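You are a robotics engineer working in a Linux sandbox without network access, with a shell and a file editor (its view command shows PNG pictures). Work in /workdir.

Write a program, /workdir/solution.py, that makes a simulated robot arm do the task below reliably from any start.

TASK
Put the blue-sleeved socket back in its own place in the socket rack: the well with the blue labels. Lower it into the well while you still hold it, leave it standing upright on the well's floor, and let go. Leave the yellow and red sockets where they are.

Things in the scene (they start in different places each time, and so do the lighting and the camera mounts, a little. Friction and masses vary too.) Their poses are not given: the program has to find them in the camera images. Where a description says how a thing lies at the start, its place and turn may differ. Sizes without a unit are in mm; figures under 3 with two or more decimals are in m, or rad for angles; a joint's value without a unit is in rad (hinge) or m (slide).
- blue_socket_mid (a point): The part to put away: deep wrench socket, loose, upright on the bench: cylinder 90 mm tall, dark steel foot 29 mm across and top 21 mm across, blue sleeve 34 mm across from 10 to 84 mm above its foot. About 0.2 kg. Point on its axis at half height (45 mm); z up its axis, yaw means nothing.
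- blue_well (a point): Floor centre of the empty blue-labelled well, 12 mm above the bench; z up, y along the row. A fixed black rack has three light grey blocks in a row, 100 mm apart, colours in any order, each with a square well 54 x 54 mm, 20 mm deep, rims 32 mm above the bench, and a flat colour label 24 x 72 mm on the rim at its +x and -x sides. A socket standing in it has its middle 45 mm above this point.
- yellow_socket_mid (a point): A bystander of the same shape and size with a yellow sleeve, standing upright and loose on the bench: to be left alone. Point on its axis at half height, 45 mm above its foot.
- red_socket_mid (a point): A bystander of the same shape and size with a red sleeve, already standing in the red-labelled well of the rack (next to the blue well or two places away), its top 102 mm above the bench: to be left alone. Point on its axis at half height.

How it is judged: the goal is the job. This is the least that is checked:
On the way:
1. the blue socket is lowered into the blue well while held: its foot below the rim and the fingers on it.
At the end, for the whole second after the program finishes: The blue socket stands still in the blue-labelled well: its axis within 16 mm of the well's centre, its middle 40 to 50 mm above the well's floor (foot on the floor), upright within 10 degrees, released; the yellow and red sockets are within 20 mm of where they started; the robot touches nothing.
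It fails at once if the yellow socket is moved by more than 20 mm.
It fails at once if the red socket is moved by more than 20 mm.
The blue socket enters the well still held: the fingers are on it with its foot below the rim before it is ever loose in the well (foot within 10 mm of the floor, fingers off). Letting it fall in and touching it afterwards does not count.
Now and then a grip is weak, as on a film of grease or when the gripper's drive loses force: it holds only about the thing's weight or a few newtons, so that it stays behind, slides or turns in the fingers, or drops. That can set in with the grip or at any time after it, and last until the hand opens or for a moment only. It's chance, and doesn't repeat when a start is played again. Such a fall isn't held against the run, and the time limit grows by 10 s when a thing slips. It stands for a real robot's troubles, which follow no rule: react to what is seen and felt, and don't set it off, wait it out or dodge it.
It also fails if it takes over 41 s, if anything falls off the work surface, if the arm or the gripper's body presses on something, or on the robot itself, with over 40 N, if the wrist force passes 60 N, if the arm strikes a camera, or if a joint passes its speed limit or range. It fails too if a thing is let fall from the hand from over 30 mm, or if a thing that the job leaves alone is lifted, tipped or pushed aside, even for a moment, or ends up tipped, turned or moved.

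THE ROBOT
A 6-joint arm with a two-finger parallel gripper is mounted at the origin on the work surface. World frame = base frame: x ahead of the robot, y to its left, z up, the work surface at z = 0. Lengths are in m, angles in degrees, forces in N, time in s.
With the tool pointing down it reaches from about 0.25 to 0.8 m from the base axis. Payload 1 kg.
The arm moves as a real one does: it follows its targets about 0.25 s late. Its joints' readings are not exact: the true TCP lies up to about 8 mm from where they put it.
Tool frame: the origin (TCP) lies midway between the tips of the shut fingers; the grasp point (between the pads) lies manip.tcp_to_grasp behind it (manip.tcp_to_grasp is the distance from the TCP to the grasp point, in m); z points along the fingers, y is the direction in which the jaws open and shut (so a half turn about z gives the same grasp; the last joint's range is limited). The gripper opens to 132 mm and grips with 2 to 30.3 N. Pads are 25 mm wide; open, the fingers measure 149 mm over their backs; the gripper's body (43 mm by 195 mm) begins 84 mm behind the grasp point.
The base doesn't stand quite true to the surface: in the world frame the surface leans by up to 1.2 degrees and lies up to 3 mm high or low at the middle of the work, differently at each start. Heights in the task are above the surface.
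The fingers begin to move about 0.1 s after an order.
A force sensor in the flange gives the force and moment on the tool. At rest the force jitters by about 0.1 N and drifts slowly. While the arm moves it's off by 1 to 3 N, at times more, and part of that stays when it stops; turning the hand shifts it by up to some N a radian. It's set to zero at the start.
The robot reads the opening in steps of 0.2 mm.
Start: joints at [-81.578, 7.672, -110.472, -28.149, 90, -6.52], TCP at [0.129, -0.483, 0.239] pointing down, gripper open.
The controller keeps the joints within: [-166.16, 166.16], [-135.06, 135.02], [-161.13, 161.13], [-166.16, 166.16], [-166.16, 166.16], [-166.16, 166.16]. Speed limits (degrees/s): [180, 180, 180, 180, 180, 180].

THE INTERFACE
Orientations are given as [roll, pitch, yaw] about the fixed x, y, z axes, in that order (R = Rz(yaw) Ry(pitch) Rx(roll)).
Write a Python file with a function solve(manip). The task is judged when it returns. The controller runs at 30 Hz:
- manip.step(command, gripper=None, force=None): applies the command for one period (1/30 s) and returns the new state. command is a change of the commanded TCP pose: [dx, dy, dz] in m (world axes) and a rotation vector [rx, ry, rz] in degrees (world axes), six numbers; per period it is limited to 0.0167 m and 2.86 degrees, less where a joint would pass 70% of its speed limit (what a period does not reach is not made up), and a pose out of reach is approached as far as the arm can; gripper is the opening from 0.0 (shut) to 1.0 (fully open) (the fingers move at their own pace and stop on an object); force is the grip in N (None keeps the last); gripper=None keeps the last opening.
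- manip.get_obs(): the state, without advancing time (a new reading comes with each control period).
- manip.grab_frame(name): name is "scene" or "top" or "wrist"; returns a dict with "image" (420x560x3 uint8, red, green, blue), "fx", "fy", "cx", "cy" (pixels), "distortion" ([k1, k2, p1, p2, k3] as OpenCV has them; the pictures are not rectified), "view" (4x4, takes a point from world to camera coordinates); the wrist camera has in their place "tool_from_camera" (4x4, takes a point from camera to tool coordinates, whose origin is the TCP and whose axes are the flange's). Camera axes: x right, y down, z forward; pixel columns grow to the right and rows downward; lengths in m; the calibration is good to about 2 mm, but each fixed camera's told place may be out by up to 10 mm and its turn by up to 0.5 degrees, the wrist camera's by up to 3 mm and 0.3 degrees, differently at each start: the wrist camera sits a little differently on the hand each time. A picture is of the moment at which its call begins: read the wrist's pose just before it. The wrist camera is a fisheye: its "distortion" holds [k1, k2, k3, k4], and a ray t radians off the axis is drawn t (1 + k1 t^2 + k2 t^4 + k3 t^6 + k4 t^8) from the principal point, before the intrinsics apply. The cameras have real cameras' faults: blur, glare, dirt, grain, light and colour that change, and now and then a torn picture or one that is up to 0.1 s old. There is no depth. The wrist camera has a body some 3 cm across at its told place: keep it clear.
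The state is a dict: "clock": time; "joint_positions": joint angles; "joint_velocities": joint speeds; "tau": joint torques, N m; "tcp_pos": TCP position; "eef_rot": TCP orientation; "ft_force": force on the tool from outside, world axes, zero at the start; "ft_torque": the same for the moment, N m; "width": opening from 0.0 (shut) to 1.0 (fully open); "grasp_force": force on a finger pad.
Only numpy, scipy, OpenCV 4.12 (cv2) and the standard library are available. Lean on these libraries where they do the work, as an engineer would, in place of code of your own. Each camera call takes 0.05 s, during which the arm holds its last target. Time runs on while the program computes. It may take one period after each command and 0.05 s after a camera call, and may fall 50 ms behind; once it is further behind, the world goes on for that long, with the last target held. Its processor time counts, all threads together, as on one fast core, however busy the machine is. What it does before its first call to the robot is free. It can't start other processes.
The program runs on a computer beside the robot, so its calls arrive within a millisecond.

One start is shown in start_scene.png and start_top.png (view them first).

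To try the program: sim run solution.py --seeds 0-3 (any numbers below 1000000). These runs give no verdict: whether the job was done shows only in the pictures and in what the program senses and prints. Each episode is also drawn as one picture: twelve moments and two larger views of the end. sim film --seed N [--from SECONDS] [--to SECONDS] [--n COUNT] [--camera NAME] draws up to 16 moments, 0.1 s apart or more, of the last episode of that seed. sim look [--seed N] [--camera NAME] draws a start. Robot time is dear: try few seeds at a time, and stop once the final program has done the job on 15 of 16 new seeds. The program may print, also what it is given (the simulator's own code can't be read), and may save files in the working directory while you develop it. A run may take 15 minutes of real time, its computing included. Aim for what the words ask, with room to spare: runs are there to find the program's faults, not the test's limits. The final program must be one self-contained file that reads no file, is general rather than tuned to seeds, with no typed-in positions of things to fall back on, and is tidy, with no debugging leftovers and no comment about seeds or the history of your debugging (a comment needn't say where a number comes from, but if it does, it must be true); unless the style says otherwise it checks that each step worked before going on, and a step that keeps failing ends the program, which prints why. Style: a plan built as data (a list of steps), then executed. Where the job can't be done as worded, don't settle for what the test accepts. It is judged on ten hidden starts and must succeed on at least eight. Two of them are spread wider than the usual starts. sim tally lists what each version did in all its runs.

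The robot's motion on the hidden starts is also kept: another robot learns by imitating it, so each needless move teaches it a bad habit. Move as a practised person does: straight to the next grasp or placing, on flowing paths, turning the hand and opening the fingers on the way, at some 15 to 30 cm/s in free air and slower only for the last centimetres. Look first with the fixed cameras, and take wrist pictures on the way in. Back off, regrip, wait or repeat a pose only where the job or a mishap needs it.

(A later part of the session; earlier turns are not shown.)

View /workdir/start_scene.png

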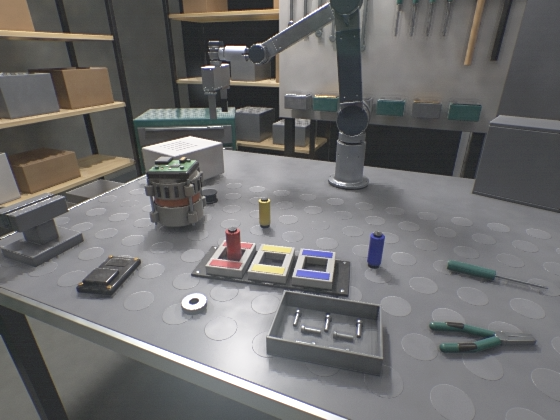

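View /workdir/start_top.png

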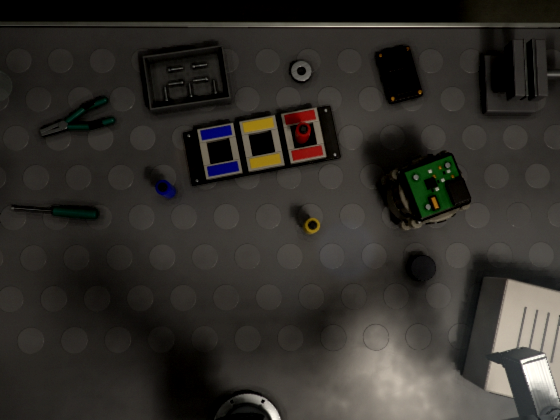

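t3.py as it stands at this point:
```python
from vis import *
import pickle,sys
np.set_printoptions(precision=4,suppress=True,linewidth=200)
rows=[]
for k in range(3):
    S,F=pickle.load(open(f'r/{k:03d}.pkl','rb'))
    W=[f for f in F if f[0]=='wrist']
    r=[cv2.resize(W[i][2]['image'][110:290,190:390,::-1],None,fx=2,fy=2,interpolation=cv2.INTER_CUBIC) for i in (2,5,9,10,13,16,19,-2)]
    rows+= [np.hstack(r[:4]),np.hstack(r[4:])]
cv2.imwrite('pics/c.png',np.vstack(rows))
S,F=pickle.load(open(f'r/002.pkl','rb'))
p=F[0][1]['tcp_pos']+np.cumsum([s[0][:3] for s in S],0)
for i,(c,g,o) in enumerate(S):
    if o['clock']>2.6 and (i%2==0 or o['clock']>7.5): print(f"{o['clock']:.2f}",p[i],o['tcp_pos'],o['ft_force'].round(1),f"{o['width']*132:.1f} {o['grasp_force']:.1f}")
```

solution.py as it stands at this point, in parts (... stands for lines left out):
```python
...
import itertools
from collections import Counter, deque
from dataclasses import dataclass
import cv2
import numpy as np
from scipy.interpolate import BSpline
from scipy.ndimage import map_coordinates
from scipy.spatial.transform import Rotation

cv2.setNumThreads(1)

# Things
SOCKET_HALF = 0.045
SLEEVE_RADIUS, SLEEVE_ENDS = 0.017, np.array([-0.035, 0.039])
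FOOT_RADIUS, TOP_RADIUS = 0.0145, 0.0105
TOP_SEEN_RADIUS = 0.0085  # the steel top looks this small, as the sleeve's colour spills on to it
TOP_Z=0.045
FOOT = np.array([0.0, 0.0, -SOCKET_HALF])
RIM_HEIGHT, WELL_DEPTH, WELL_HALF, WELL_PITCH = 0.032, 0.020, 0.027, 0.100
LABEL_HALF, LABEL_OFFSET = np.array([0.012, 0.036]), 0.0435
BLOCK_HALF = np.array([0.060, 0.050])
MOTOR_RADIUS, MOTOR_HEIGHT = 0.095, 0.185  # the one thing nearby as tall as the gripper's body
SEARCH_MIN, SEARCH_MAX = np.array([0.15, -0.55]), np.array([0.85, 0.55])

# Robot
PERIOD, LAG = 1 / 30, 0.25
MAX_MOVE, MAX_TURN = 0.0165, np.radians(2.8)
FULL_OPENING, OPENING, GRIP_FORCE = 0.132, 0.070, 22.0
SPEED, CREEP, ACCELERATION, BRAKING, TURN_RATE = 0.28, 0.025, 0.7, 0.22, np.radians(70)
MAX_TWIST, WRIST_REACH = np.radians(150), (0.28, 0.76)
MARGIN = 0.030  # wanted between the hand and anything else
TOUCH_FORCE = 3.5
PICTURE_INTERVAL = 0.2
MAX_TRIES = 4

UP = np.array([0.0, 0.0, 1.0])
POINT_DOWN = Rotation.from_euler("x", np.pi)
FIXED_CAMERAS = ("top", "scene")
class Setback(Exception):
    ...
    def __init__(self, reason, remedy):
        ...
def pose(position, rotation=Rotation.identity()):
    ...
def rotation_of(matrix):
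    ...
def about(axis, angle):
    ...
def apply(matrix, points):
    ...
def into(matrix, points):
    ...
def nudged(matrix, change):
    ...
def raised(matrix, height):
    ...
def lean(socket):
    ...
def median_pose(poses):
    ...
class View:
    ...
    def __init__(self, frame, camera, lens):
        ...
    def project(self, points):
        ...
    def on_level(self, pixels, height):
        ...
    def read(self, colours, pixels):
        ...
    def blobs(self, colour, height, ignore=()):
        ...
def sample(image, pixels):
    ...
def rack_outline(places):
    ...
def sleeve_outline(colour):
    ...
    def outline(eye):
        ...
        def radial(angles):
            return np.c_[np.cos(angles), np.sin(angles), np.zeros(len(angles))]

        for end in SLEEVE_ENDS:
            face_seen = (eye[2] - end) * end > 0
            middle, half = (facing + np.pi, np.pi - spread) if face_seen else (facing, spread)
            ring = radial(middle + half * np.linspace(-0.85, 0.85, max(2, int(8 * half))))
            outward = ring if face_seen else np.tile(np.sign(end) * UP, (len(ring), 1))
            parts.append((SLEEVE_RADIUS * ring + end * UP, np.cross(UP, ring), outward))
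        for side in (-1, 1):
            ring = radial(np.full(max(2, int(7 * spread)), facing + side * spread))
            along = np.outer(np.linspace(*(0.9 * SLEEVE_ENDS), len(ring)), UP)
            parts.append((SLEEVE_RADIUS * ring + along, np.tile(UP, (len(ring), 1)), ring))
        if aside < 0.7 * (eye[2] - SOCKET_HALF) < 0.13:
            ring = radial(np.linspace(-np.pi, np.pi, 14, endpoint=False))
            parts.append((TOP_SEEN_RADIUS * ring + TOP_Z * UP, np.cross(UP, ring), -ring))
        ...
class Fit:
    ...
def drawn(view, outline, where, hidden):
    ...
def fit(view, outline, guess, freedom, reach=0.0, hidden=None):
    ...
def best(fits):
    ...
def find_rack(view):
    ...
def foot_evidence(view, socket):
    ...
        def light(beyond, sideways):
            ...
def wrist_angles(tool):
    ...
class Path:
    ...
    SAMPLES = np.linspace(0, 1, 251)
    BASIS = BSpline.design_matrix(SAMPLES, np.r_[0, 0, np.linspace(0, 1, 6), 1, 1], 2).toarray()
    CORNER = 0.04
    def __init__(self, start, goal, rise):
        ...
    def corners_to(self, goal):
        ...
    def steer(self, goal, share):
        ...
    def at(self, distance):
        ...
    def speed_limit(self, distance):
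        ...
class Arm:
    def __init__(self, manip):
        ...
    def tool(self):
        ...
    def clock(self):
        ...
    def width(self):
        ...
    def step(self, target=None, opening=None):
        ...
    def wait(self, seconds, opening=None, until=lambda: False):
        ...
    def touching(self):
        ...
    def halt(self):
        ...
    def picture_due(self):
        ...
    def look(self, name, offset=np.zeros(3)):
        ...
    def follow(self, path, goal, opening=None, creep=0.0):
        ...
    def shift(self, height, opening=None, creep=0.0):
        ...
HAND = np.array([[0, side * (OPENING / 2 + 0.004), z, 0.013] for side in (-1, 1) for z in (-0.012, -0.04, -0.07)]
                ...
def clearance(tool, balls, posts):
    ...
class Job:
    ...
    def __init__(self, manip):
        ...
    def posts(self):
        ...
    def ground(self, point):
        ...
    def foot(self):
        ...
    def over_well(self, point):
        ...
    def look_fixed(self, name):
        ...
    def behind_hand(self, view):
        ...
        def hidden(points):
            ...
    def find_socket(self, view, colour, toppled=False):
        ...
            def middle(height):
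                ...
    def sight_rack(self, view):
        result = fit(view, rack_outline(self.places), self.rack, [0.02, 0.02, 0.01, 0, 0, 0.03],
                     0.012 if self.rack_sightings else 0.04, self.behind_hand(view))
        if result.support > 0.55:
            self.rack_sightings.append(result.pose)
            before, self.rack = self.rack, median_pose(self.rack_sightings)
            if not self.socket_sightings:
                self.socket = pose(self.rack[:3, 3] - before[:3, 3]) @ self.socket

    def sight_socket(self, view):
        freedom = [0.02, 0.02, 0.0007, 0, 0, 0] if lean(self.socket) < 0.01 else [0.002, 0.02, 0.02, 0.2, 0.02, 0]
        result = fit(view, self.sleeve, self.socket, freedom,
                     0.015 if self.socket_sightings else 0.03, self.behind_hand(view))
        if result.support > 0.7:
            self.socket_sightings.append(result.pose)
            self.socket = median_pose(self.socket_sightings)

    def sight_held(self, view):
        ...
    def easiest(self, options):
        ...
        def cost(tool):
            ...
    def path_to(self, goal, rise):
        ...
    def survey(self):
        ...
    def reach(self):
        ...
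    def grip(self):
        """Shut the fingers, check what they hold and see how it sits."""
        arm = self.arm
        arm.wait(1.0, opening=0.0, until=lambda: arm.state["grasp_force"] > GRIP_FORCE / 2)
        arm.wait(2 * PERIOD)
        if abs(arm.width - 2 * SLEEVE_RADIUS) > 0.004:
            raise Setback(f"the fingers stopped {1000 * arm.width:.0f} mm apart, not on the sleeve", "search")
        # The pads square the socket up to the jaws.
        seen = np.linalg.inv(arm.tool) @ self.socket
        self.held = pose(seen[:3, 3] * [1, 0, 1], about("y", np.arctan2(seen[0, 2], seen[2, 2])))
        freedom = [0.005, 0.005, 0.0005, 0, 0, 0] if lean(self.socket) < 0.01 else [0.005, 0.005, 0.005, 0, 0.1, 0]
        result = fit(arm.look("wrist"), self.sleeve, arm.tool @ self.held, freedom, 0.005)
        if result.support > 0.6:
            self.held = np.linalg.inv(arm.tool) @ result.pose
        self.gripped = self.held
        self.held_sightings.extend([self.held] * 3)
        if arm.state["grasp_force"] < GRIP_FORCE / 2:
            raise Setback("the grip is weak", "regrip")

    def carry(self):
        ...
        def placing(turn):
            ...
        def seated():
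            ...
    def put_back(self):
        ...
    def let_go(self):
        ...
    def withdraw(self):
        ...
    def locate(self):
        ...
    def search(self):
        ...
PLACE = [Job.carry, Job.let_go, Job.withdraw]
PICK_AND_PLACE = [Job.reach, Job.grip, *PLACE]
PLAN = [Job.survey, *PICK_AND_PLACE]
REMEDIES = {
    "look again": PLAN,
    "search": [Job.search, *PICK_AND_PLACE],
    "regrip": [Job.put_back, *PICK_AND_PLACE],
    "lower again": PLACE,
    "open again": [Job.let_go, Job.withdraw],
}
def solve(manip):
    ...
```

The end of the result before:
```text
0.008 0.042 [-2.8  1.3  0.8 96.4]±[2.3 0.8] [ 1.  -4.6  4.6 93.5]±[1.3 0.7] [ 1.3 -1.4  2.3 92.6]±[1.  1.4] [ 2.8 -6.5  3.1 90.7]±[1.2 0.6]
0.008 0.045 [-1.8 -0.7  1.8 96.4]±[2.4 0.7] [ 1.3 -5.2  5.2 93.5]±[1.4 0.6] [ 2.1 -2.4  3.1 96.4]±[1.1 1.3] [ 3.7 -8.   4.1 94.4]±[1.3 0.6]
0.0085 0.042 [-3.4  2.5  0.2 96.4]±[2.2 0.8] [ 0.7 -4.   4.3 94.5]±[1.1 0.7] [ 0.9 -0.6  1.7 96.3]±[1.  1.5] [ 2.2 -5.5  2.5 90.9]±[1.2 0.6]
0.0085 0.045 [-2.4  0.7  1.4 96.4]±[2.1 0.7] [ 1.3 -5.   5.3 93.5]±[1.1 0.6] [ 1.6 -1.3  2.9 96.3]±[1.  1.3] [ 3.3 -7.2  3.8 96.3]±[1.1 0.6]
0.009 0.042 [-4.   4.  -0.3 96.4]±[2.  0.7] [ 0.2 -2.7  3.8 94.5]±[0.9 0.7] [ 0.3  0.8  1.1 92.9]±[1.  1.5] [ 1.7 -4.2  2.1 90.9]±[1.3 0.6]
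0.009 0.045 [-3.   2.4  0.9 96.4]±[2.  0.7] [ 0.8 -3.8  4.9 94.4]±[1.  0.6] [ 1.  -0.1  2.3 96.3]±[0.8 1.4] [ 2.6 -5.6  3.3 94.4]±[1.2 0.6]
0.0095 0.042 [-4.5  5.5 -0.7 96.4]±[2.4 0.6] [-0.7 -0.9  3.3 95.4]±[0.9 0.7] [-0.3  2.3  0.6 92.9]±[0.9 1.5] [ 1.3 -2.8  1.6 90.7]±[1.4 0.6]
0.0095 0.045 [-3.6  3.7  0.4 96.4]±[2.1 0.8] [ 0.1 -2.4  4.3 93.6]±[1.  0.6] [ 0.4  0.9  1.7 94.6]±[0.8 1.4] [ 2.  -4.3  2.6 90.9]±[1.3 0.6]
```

```bash
cd /workdir; python3 - <<'E'
s=open('solution.py').read()
def rep(a,b):
    global s
    assert s.count(a)==1,a
    s=s.replace(a,b)
rep("TOP_SEEN_RADIUS = 0.0085  # the steel top looks this small, as the sleeve's colour spills on to it\nTOP_Z=0.045\n","TOP_SEEN_RADIUS = 0.0093  # the steel top looks this small, as the sleeve's colour spills on to it\n")
rep("TOP_Z * UP","(SLEEVE_ENDS[1] + SOCKET_HALF) / 2 * UP")
rep('''        result = fit(view, rack_outline(self.places), self.rack, [0.02, 0.02, 0.01, 0, 0, 0.03],
''','''        near = np.linalg.norm((view.eye - self.rack[:3, 3])[:2]) < 0.22  # from afar its height cannot be told
        result = fit(view, rack_outline(self.places), self.rack, [0.02, 0.02, 0.01 * near, 0, 0, 0.03],
''')
rep('''        freedom = [0.02, 0.02, 0.0007, 0, 0, 0] if lean(self.socket) < 0.01 else [0.002, 0.02, 0.02, 0.2, 0.02, 0]
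        result = fit(view, self.sleeve, self.socket, freedom,
                     0.015 if self.socket_sightings else 0.03, self.behind_hand(view))
''','''        guess, freedom = self.socket, [0.002, 0.02, 0.02, 0.2, 0.02, 0]
        if lean(guess) < 0.01:
            guess = pose([*guess[:2, 3], self.ground(guess[:3, 3]) + SOCKET_HALF])
            freedom = [0.02, 0.02, 0.003, 0, 0, 0]
        result = fit(view, self.sleeve, guess, freedom, 0.015 if self.socket_sightings else 0.03, self.behind_hand(view))
''')
rep("[0.005, 0.005, 0.0005, 0, 0, 0] if","[0.005, 0.005, 0.005, 0, 0, 0] if")
rep("MARGIN = 0.030","MARGIN = 0.025")
open('solution.py','w').write(s)
E
cat > inj_drop.py <<'E'
_st={}
def inject(s,c,g,f):
    o=s.o
    if 't' not in _st and o['grasp_force']>10: _st['t']=o['clock']
    if 't' in _st and DELAY<o['clock']-_st['t']<DELAY+0.25 and g is None: g=0.33
    elif 't' in _st and DELAY+0.25<=o['clock']-_st['t']<DELAY+0.4 and g is None: g=0.0
    return c,g,f
E
(cat solution.py rec.py inj_drop.py; echo DELAY=0.55) > dev.py; sim run dev.py --seeds 4-7
```

```text
seed 4: stopped at 41.00 s: out of time (41.0 s, 0.15 s of it while the program computed)
  peaks (forces smoothed over 0.04 s; joint_speed as a share of its limit): {'wrist_N': 30.99, 'joint_speed': 0.41}
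  printed:
    Traceback (most recent call last):
      File "/workdir/dev.py", line 857, in solve
        try: _solve(r)
             ~~~~~~^^^
      File "/workdir/dev.py", line 808, in solve
        step(job)
        ~~~~^^^^^
      File "/workdir/dev.py", line 840, in carry
        J[0]=j; _ca(j); print(f'{j.arm.clock:.1f} seated foot',into(j.rack,j.foot())*1000,'slid',(j.held-j.gripped)[:3,3]*1000,'gripped',j.gripped[:3,3]*1000,'F',np.array(j.arm.lifts)[[0,-3,-1]],'clear %.0f'%(1000*clearance(j.arm.tool,HAND,j.posts())))
                ~~~^^^
      File "/workdir/dev.py", line 688, in carry
        for left in arm.follow(path, lambda: placing(turn), creep=2 * overshoot):
                    ~~~~~~~~~~^^^^^^^^^^^^^^^^^^^^^^^^^^^^^^^^^^^^^^^^^^^^^^^^^^
      File "/workdir/dev.py", line 423, in follow
        self.step(target, opening)
        ~~~~~~~~~^^^^^^^^^^^^^^^^^
      File "/workdir/dev.py", line 383, in step
        self.state = self.manip.step([*move, *np.degrees(turn)], gripper, GRIP_FORCE)
                     ~~~~~~~~~~~~~~~^^^^^^^^^^^^^^^^^^^^^^^^^^^^^^^^^^^^^^^^^^^^^^^^^
      File "/workdir/dev.py", line 851, in step
        s.o=s.m.step(c,gripper,force); s.steps.append((list(c),gripper,s.o)); return s.o
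            ~~~~~~~~^^^^^^^^^^^^^^^^^
    Over: ended
    
    During handling of the above exception, another exception occurred:
    
    Traceback (most recent call last):
      File "/workdir/dev.py", line 860, in solve
        pickle.dump((r.steps,r.frames),open(f'/workdir/r/{k}.pkl','wb')); open(f'/workdir/r/{k}.log','w').write('\n'.join(LOG))
        ~~~~~~~~~~~^^^^^^^^^^^^^^^^^^^^^^^^^^^^^^^^^^^^^^^^^^^^^^^^^^^^^
    OSError: [Errno 27] File too large
    4.6 s, carry: the socket left the fingers
    5.3 locate [ 433.8 -303.6   30.2] [36.5 31.4 31.1] 0.9
    5.5 locate [ 436.4 -301.1   30.8] [37.5 32.9 28.2] 0.9
    8.9 s, grip: the fingers stopped 30 mm apart, not on the sleeve
    10.7 locate [ 421.8 -305.2   19.1] [37.8 35.6 24.2] 0.9
    10.8 locate [ 421.9 -305.1   19.3] [37.7 35.5 24.5] 0.9
    16.2 seated foot [  0.2  -0.4 -25.4] slid [ 3.   0.1 -1.2] gripped [-3.6 -1.7  2.5] F [-1.9 -2.3 -2.1] clear 19
    17.6 locate [624.4 -77.7  53.9] [-12.  -49.4  26.4] 0.9
    17.6 s, withdraw: the socket is not seen standing in the well
    18.2 locate [624.6 -76.1  53.1] [-11.8 -48.5  28.1] 0.9
    18.4 locate [624.7 -76.   55.2] [-12.  -49.5  26.1] 0.9
    20.7 s, grip: the fingers stopped 13 mm apart, not on the sleeve
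    22.3 locate [625.  -80.2  31.9] [ 9.7 56.4  1.5] 0.82
    22.5 locate [625.1 -80.1  32.4] [ 9.7 56.5  1.5] 0.84
    28.0 s, grip: the fingers stopped 48 mm apart, not on the sleeve
    29.6 locate [629.9 -84.1  43.8] [-21.5 -34.2  40.7] 0.85
    29.8 locate [630.1 -84.1  43.9] [-21.6 -34.3  40.5] 0.88
    35.2 seated foot [  2.3  -1.1 -17.9] slid [0. 0. 0.] gripped [ 1.1  0.  -6.1] F [-2.6  1.8 11.3] clear 100
    36.6 locate [629.7 -95.7  24.5] [-21.1 -53.2   3.3] 0.91
    36.6 s, withdraw: the socket is not seen standing in the well
    37.2 locate [629.9 -95.5  25. ] [-21.7 -52.9   4.2] 0.86
    37.4 locate [630.  -95.8  24.3] [-21.4 -53.1   3.2] 0.86
    rec 064911_5373 max|j6| 113
seed 5: ran (21.72 s, 0.16 s of it while the program computed)
  peaks (forces smoothed over 0.04 s; joint_speed as a share of its limit): {'wrist_N': 50.53, 'joint_speed': 0.39}
  printed:
    5.7 s, carry: the socket left the fingers
    6.6 locate [494.3 128.   12.3] [29.3 19.4 45.2] 0.86
    6.8 locate [494.4 128.2  13.2] [29.5 19.8 44.9] 0.9
    8.8 s, grip: the fingers stopped 70 mm apart, not on the sleeve
    10.4 locate [496.5 130.2  38.4] [ 0.   0.  57.3] 1.0
    10.6 locate [496.4 130.2  38.5] [ 0.   0.  57.3] 1.0
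    13.4 s, carry: the socket slides in the fingers as it is lifted
    19.1 seated foot [ -0.7  -1.  -19.5] slid [0. 0. 0.] gripped [ 0.5 -0.7  3.5] F [-2.5 -2.3 -2.4] clear 129
      final [(array([ 0.2, -0.2]), 0.79), (array([0.6, 1. ]), 0.73)]
    20.4 s: the blue socket stands in its well.
    rec 064837_5837 max|j6| 27
seed 6: ran (17.18 s, 0.13 s of it while the program computed)
  peaks (forces smoothed over 0.04 s; joint_speed as a share of its limit): {'wrist_N': 6.91, 'joint_speed': 0.39}
  printed:
    4.3 s, carry: the socket left the fingers
    5.1 locate [ 347.7 -293.9   25.6] [31.9 39.5 26.5] 0.9
    5.3 locate [ 336.3 -284.6   30.8] [33.  36.8 29. ] 0.9
    5.5 locate [ 314.2 -279.2   11. ] [-32.1 -47.3  -4.5] 0.97
    5.7 locate [ 308.2 -272.8   25.5] [35.6 35.2 27.9] 0.9
    5.8 locate [ 291.5 -265.3   11.7] [-33.1 -46.6  -4.4] 0.97
    6.0 locate [ 289.5 -259.4   21.2] [35.1 34.9 28.9] 0.9
    6.2 locate [ 283.7 -243.2   17.1] [-30.  -48.8   0. ] 0.97
    6.4 locate [ 277.1 -238.9   17.7] [-30.1 -48.7  -0.4] 0.97
    6.6 locate [ 271.3 -235.9   17. ] [-30.2 -48.7   0.4] 0.97
    6.8 locate [ 267.  -232.6   17.7] [-30.3 -48.6  -0.4] 0.97
    6.9 locate [ 263.  -230.8   17.3] [-30.  -48.8   0.1] 0.97
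    14.4 seated foot [  0.1  -0.7 -25.5] slid [0. 0. 0.] gripped [ 4.8 -0.6 -9.7] F [-4.9 -4.6 -4.6] clear 34
      final [(array([-0. ,  3.6]), 0.73), (array([0. , 3.2]), 0.75)]
    15.9 s: the blue socket stands in its well.
    rec 064834_8173 max|j6| 126
seed 7: ran (18.26 s, 0.19 s of it while the program computed)
  peaks (forces smoothed over 0.04 s; joint_speed as a share of its limit): {'wrist_N': 14.23, 'joint_speed': 0.56}
  printed:
    4.7 s, carry: the socket left the fingers
    5.7 locate [ 378.7 -155.2   14.7] [-53.8 -19.8  -0.4] 0.75
    5.8 locate [ 390.7 -153.1   15.5] [36.1  5.4 44.1] 0.83
    6.0 locate [ 383.  -154.7    5.8] [36.7  4.1 43.8] 0.78
    6.2 locate [ 383.  -154.8    6.4] [37.4  3.8 43.3] 0.87
    7.4 s, reach: the wrist camera does not see the socket
    8.7 locate [ 377.3 -157.5   13.1] [-53.7 -19.9  -1.1] 0.97
    8.9 locate [ 377.2 -157.5   12.8] [-53.7 -19.8  -1.1] 0.97
    15.4 seated foot [ -1.3  -1.6 -24.7] slid [0. 0. 0.] gripped [-3.4 -2.4 -9.7] F [-3.   1.3 12. ] clear 35
      final [(array([-4.6, -4.9]), 0.98), (array([-2.2, -2.9]), 0.89)]
    16.9 s: the blue socket stands in its well.
    rec 064829_6242 max|j6| 61
seed 4 drawn, picture: /workdir/pics/film_31_4.png
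seed 5 drawn, picture: /workdir/pics/film_31_5.png
seed 6 drawn, picture: /workdir/pics/film_31_6.png
seed 7 drawn, picture: /workdir/pics/film_31_7.png
4 run
```

View /workdir/pics/film_31_6.png

View /workdir/pics/film_31_4.png

```bash
cd /workdir; cat > t7.py <<'E'
from solution import *
import pickle,sys,glob
ims=[]
for fn,ts in (('064834_8173',(5.0,6.9,8.5,9.2,10,11,13,14)),('064829_6242',(5.6,8.8,10,10.6,11.4,12.5,14,15)),('064837_5837',(5.6,6.5,7.5,8.2,10.3,12.9,13.3,13.9))):
    S,F=pickle.load(open(f'r/{fn}.pkl','rb'))
    W=[(o,f) for n,o,f in F if n=='wrist']
    for t in ts:
        o,f=min(W,key=lambda w:abs(w[0]['clock']-t))
        im=cv2.resize(f['image'][120:280,200:360,::-1],None,fx=2.5,fy=2.5,interpolation=cv2.INTER_CUBIC); cv2.putText(im,f"{o['clock']:.1f}",(5,20),0,.6,(0,255,0)); ims.append(im)
cv2.imwrite('pics/c.png',np.vstack([np.hstack(ims[i*4:i*4+4]) for i in range(6)]))
E
python3 t7.py; grep -v rack r/064837_5837.log | tail -n +12 | cut -c1-190
```

View /workdir/pics/c.png

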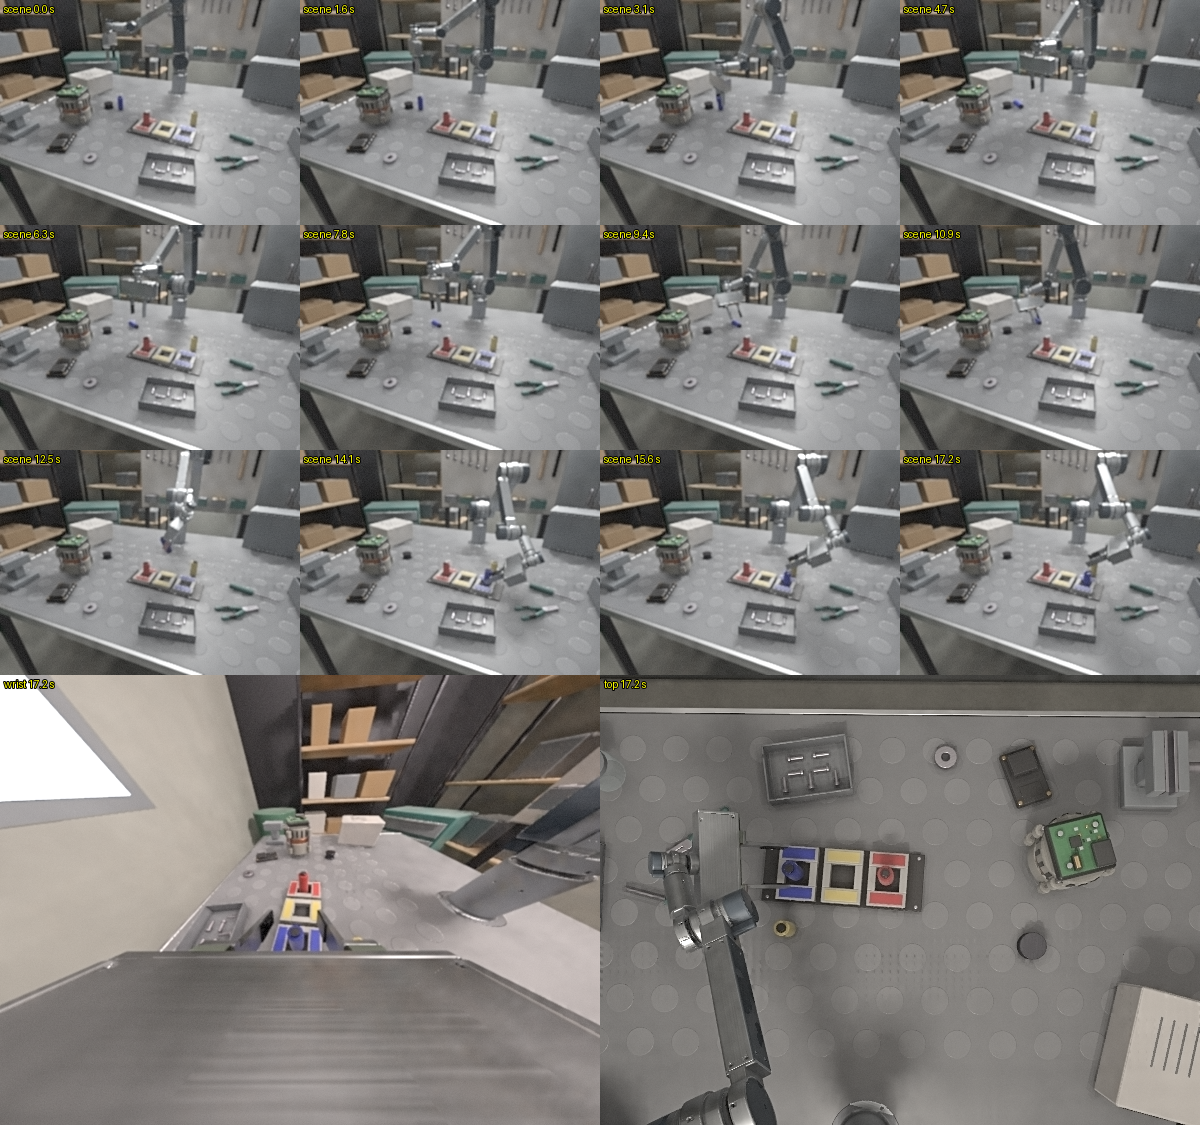

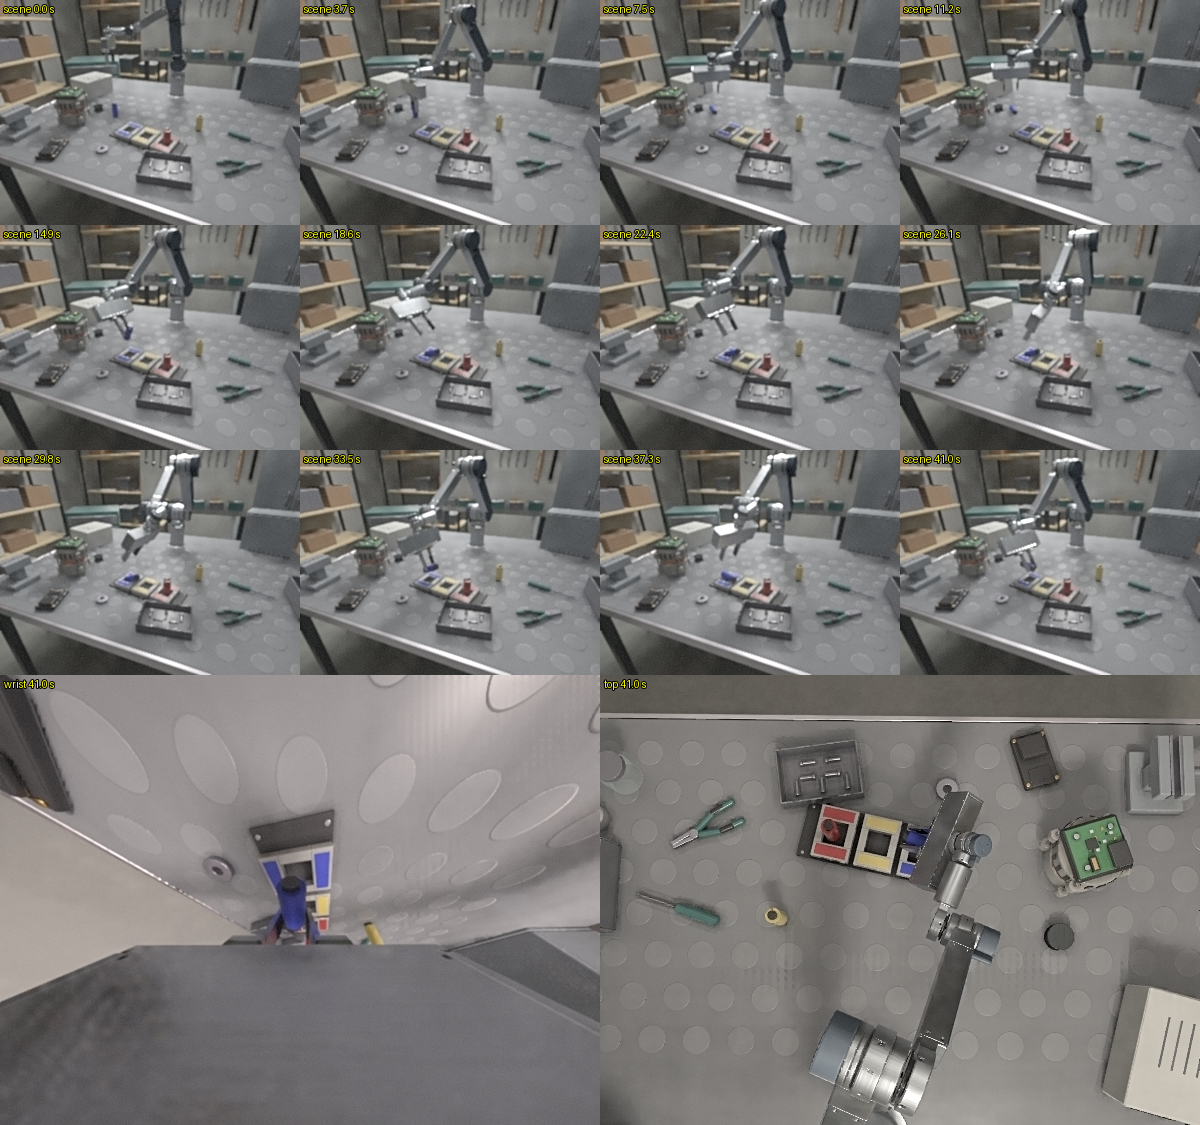

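```text
5.08   held [-1.1 -0.8  1.6] ax[  0.2  -0.  -57.3] raw [494.9 128.3  48.8] sup [0.96] w 33.7 g 21.9 tcp [496.1 127.8  50.5]
5.29   held [-1.1 -0.8  1.6] ax[  0.2  -0.  -57.3] raw [496.6 128.8  89.1] sup [0.96] w 36.5 g 0.0 tcp [498.3 128.4  93.5]
5.51   held [-1.1 -0.8  1.6] ax[  0.2  -0.  -57.3] raw [522.7 150.3 123.1] sup [0.24, 0.19, 0.27, 0.24, 0.15] w 43.4 g 0.0 tcp [525.8 150.4 133.2]
6.59 locate [494.3 128.   12.3] ax[29.3 19.4 45.2] raw [480.1 129.3  34.1] sup [0.5, 0.91, 0.77, 0.91, 0.84] w 70.0 g 0.0 tcp [601.3 231.7 147.1]
6.78 locate [494.4 128.2  13.2] ax[29.5 19.8 44.9] raw [472.6 128.6  17.7] sup [0.52, 0.89, 0.73, 0.95, 0.91] w 70.0 g 0.0 tcp [601.4 231.9 147.3]
6.89   sock [494.4 128.1  13.2] ax[29.5 19.8 44.9] raw [494.4 128.1  13.2] sup [0.0] w 70.0 g 0.0 tcp [601.4 232.  147.4]
7.11   sock [494.4 128.1  12.7] ax[29.5 19.8 44.9] raw [494.4 128.1  12.7] sup [0.0] w 70.0 g 0.0 tcp [596.5 229.8 150.1]
7.33   sock [493.8 127.   12.1] ax[29.5 19.8 44.9] raw [491.9 125.8  13.8] sup [0.69] w 70.0 g 0.0 tcp [572.8 207.2 151. ]
7.54   sock [482.  120.9  -0.1] ax[29.3 21.5 44.3] raw [482.  120.9  -0.1] sup [0.83] w 70.0 g 0.0 tcp [536.4 170.5 147. ]
7.76   sock [482.  120.9  -0.1] ax[29.3 21.5 44.3] raw [483.1 120.8   0.4] sup [0.64] w 70.0 g 0.0 tcp [504.5 139.  124.3]
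7.97   sock [482.6 120.   -1.3] ax[28.4 22.7 44.3] raw [483.3 119.1  -2.6] sup [0.76] w 70.0 g 0.0 tcp [487.3 125.9  80.8]
8.19   sock [482.6 120.   -1.3] ax[28.4 22.7 44.3] raw [483.8 118.   -4.3] sup [0.48] w 70.0 g 0.0 tcp [483.1 122.1  45.6]
8.41   sock [482.6 120.   -1.3] ax[28.4 22.7 44.3] raw [485.6 119.4  -1. ] sup [0.47] w 70.0 g 0.0 tcp [482.5 119.2  21.2]
8.62   sock [482.6 120.   -1.3] ax[28.4 22.7 44.3] raw [486.4 118.9  -2.6] sup [0.46] w 70.0 g 0.0 tcp [481.1 117.9   6.3]
10.38 locate [496.5 130.2  38.4] ax[ 0.   0.  57.3] raw [472.  128.6  17.9] sup [0.61, 0.91, 0.73, 0.91, 0.93] w 70.0 g 0.0 tcp [480.  117.3 145.5]
10.56 locate [496.4 130.2  38.5] ax[ 0.   0.  57.3] raw [473.9 128.8  19.7] sup [0.55, 0.93, 0.73, 0.93, 0.93] w 70.0 g 0.0 tcp [480.1 117.3 146.6]
10.68   sock [496.2 130.   37.7] ax[ 0.   0.  57.3] raw [496.2 130.   37.7] sup [1.0] w 70.0 g 0.0 tcp [480.1 117.6 146.9]
10.89   sock [496.2 130.   37.9] ax[ 0.   0.  57.3] raw [496.2 130.   38.1] sup [1.0] w 70.0 g 0.0 tcp [481.1 118.6 153.8]
11.11   sock [496.2 130.   38.1] ax[ 0.   0.  57.3] raw [496.3 130.2  38.4] sup [1.0] w 70.0 g 0.0 tcp [496.  130.5 160.1]
11.32   sock [496.3 130.2  38.1] ax[ 0.   0.  57.3] raw [497.1 130.5  37.5] sup [1.0] w 70.0 g 0.0 tcp [498.8 132.3 135.2]
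11.54   sock [496.6 130.2  37.5] ax[ 0.   0.  57.3] raw [496.6 129.6  35.1] sup [1.0] w 70.0 g 0.0 tcp [499.8 133.  100.8]
11.76   sock [496.6 129.6  35.5] ax[ 0.   0.  57.3] raw [496.3 129.4  35.5] sup [1.0] w 70.0 g 0.0 tcp [500.  133.3  72.9]
13.06   held [ 0.1 -0.7  4.3] ax[ -1.3   0.  -57.3] raw [496.1 130.   36.7] sup [0.93] w 33.9 g 8.0 tcp [496.6 129.5  41.3]
13.28   held [ 0.1 -0.7  4.3] ax[ -1.3   0.  -57.3] raw [493.2 130.   33.2] sup [0.95] w 33.9 g 7.9 tcp [493.5 129.   56.5]
13.69   held [ 0.1 -0.7  4.3] ax[ -1.3   0.  -57.3] raw [508.  138.3 122.2] sup [0.3, 0.3, 0.42, 0.17, 0.38] w 0.4 g 0.0 tcp [509.2 138.2 135. ]
13.74   held [ 0.1 -0.7  4.3] ax[ -1.3   0.  -57.3] raw [508.8 139.6 126.9] sup [0.25, 0.27, 0.38, 0.21, 0.35] w 0.4 g 0.0 tcp [509.9 139.5 138.2]
14.22   sock [494.9 131.4  38.8] ax[ 0.   0.  57.3] raw [494.9 131.4  38.8] sup [1.0] w 66.0 g 0.0 tcp [512.2 145.  146.9]
14.44   sock [494.7 131.3  38.5] ax[ 0.   0.  57.3] raw [494.5 131.3  38.3] sup [1.0] w 70.0 g 0.0 tcp [511.8 145.1 149.3]
14.66   sock [494.6 131.3  38.5] ax[ 0.   0.  57.3] raw [494.6 131.2  38.5] sup [1.0] w 70.0 g 0.0 tcp [510.2 144.  169.2]
14.88   sock [494.6 131.3  38.3] ax[ 0.   0.  57.3] raw [494.6 131.4  37.3] sup [1.0] w 70.0 g 0.0 tcp [500.  135.6 148. ]
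15.09   sock [494.6 131.2  37.3] ax[ 0.   0.  57.3] raw [495.1 131.1  35.1] sup [1.0] w 70.0 g 0.0 tcp [497.6 133.6 110.4]
15.31   sock [494.7 131.1  35.1] ax[ 0.   0.  57.3] raw [494.7 130.6  35. ] sup [1.0] w 70.0 g 0.0 tcp [497.1 133.2  79.1]
16.64   held [ 0.5 -0.7  3.5] ax[ -1.3   0.  -57.3] raw [494.6 131.5  36.8] sup [0.95] w 33.7 g 21.9 tcp [494.7 130.8  41. ]
16.86   held [ 0.5 -0.7  3.5] ax[ -1.3   0.  -57.3] raw [490.9 130.9  51.4] sup [0.96] w 33.7 g 21.9 tcp [491.2 130.3  55.7]
17.07   held [ 0.5 -0.7  3.5] ax[ -1.3   0.  -57.3] raw [493.2 131.5  95.6] sup [0.96] w 33.7 g 21.9 tcp [493.4 130.8  99.2]
17.29   held [ 0.5 -0.7  3.5] ax[ -1.3   0.  -57.3] raw [519.5 151.9 135.5] sup [0.84] w 33.7 g 21.9 tcp [519.6 151.2 139.7]
17.51   held [ 0.5 -0.7  3.5] ax[ -1.3   0.  -57.3] raw [557.9 188.5 148.4] sup [0.93] w 33.7 g 21.9 tcp [558.4 187.9 153.5]
17.73   held [ 0.5 -0.7  3.5] ax[ -1.3   0.  -57.3] raw [594.1 223.6 144.4] sup [0.77] w 33.7 g 21.9 tcp [594.8 223.1 149.9]
17.94   held [ 0.5 -0.7  3.5] ax[ -1.3   0.  -57.3] raw [615.  245.2 124.2] sup [0.7, 0.7, 0.41, 0.5, 0.73] w 33.7 g 21.9 tcp [615.2 244.2 126.6]
18.16   held [ 0.5 -0.7  3.5] ax[ -1.3   0.  -57.3] raw [620.1 251.3  92.3] sup [0.8] w 33.7 g 21.9 tcp [620.7 250.4  98.6]
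18.38   held [ 0.5 -0.7  3.5] ax[ -1.3   0.  -57.3] raw [622.6 255.   72.5] sup [0.76] w 33.7 g 21.9 tcp [622.8 253.8  80.1]
```

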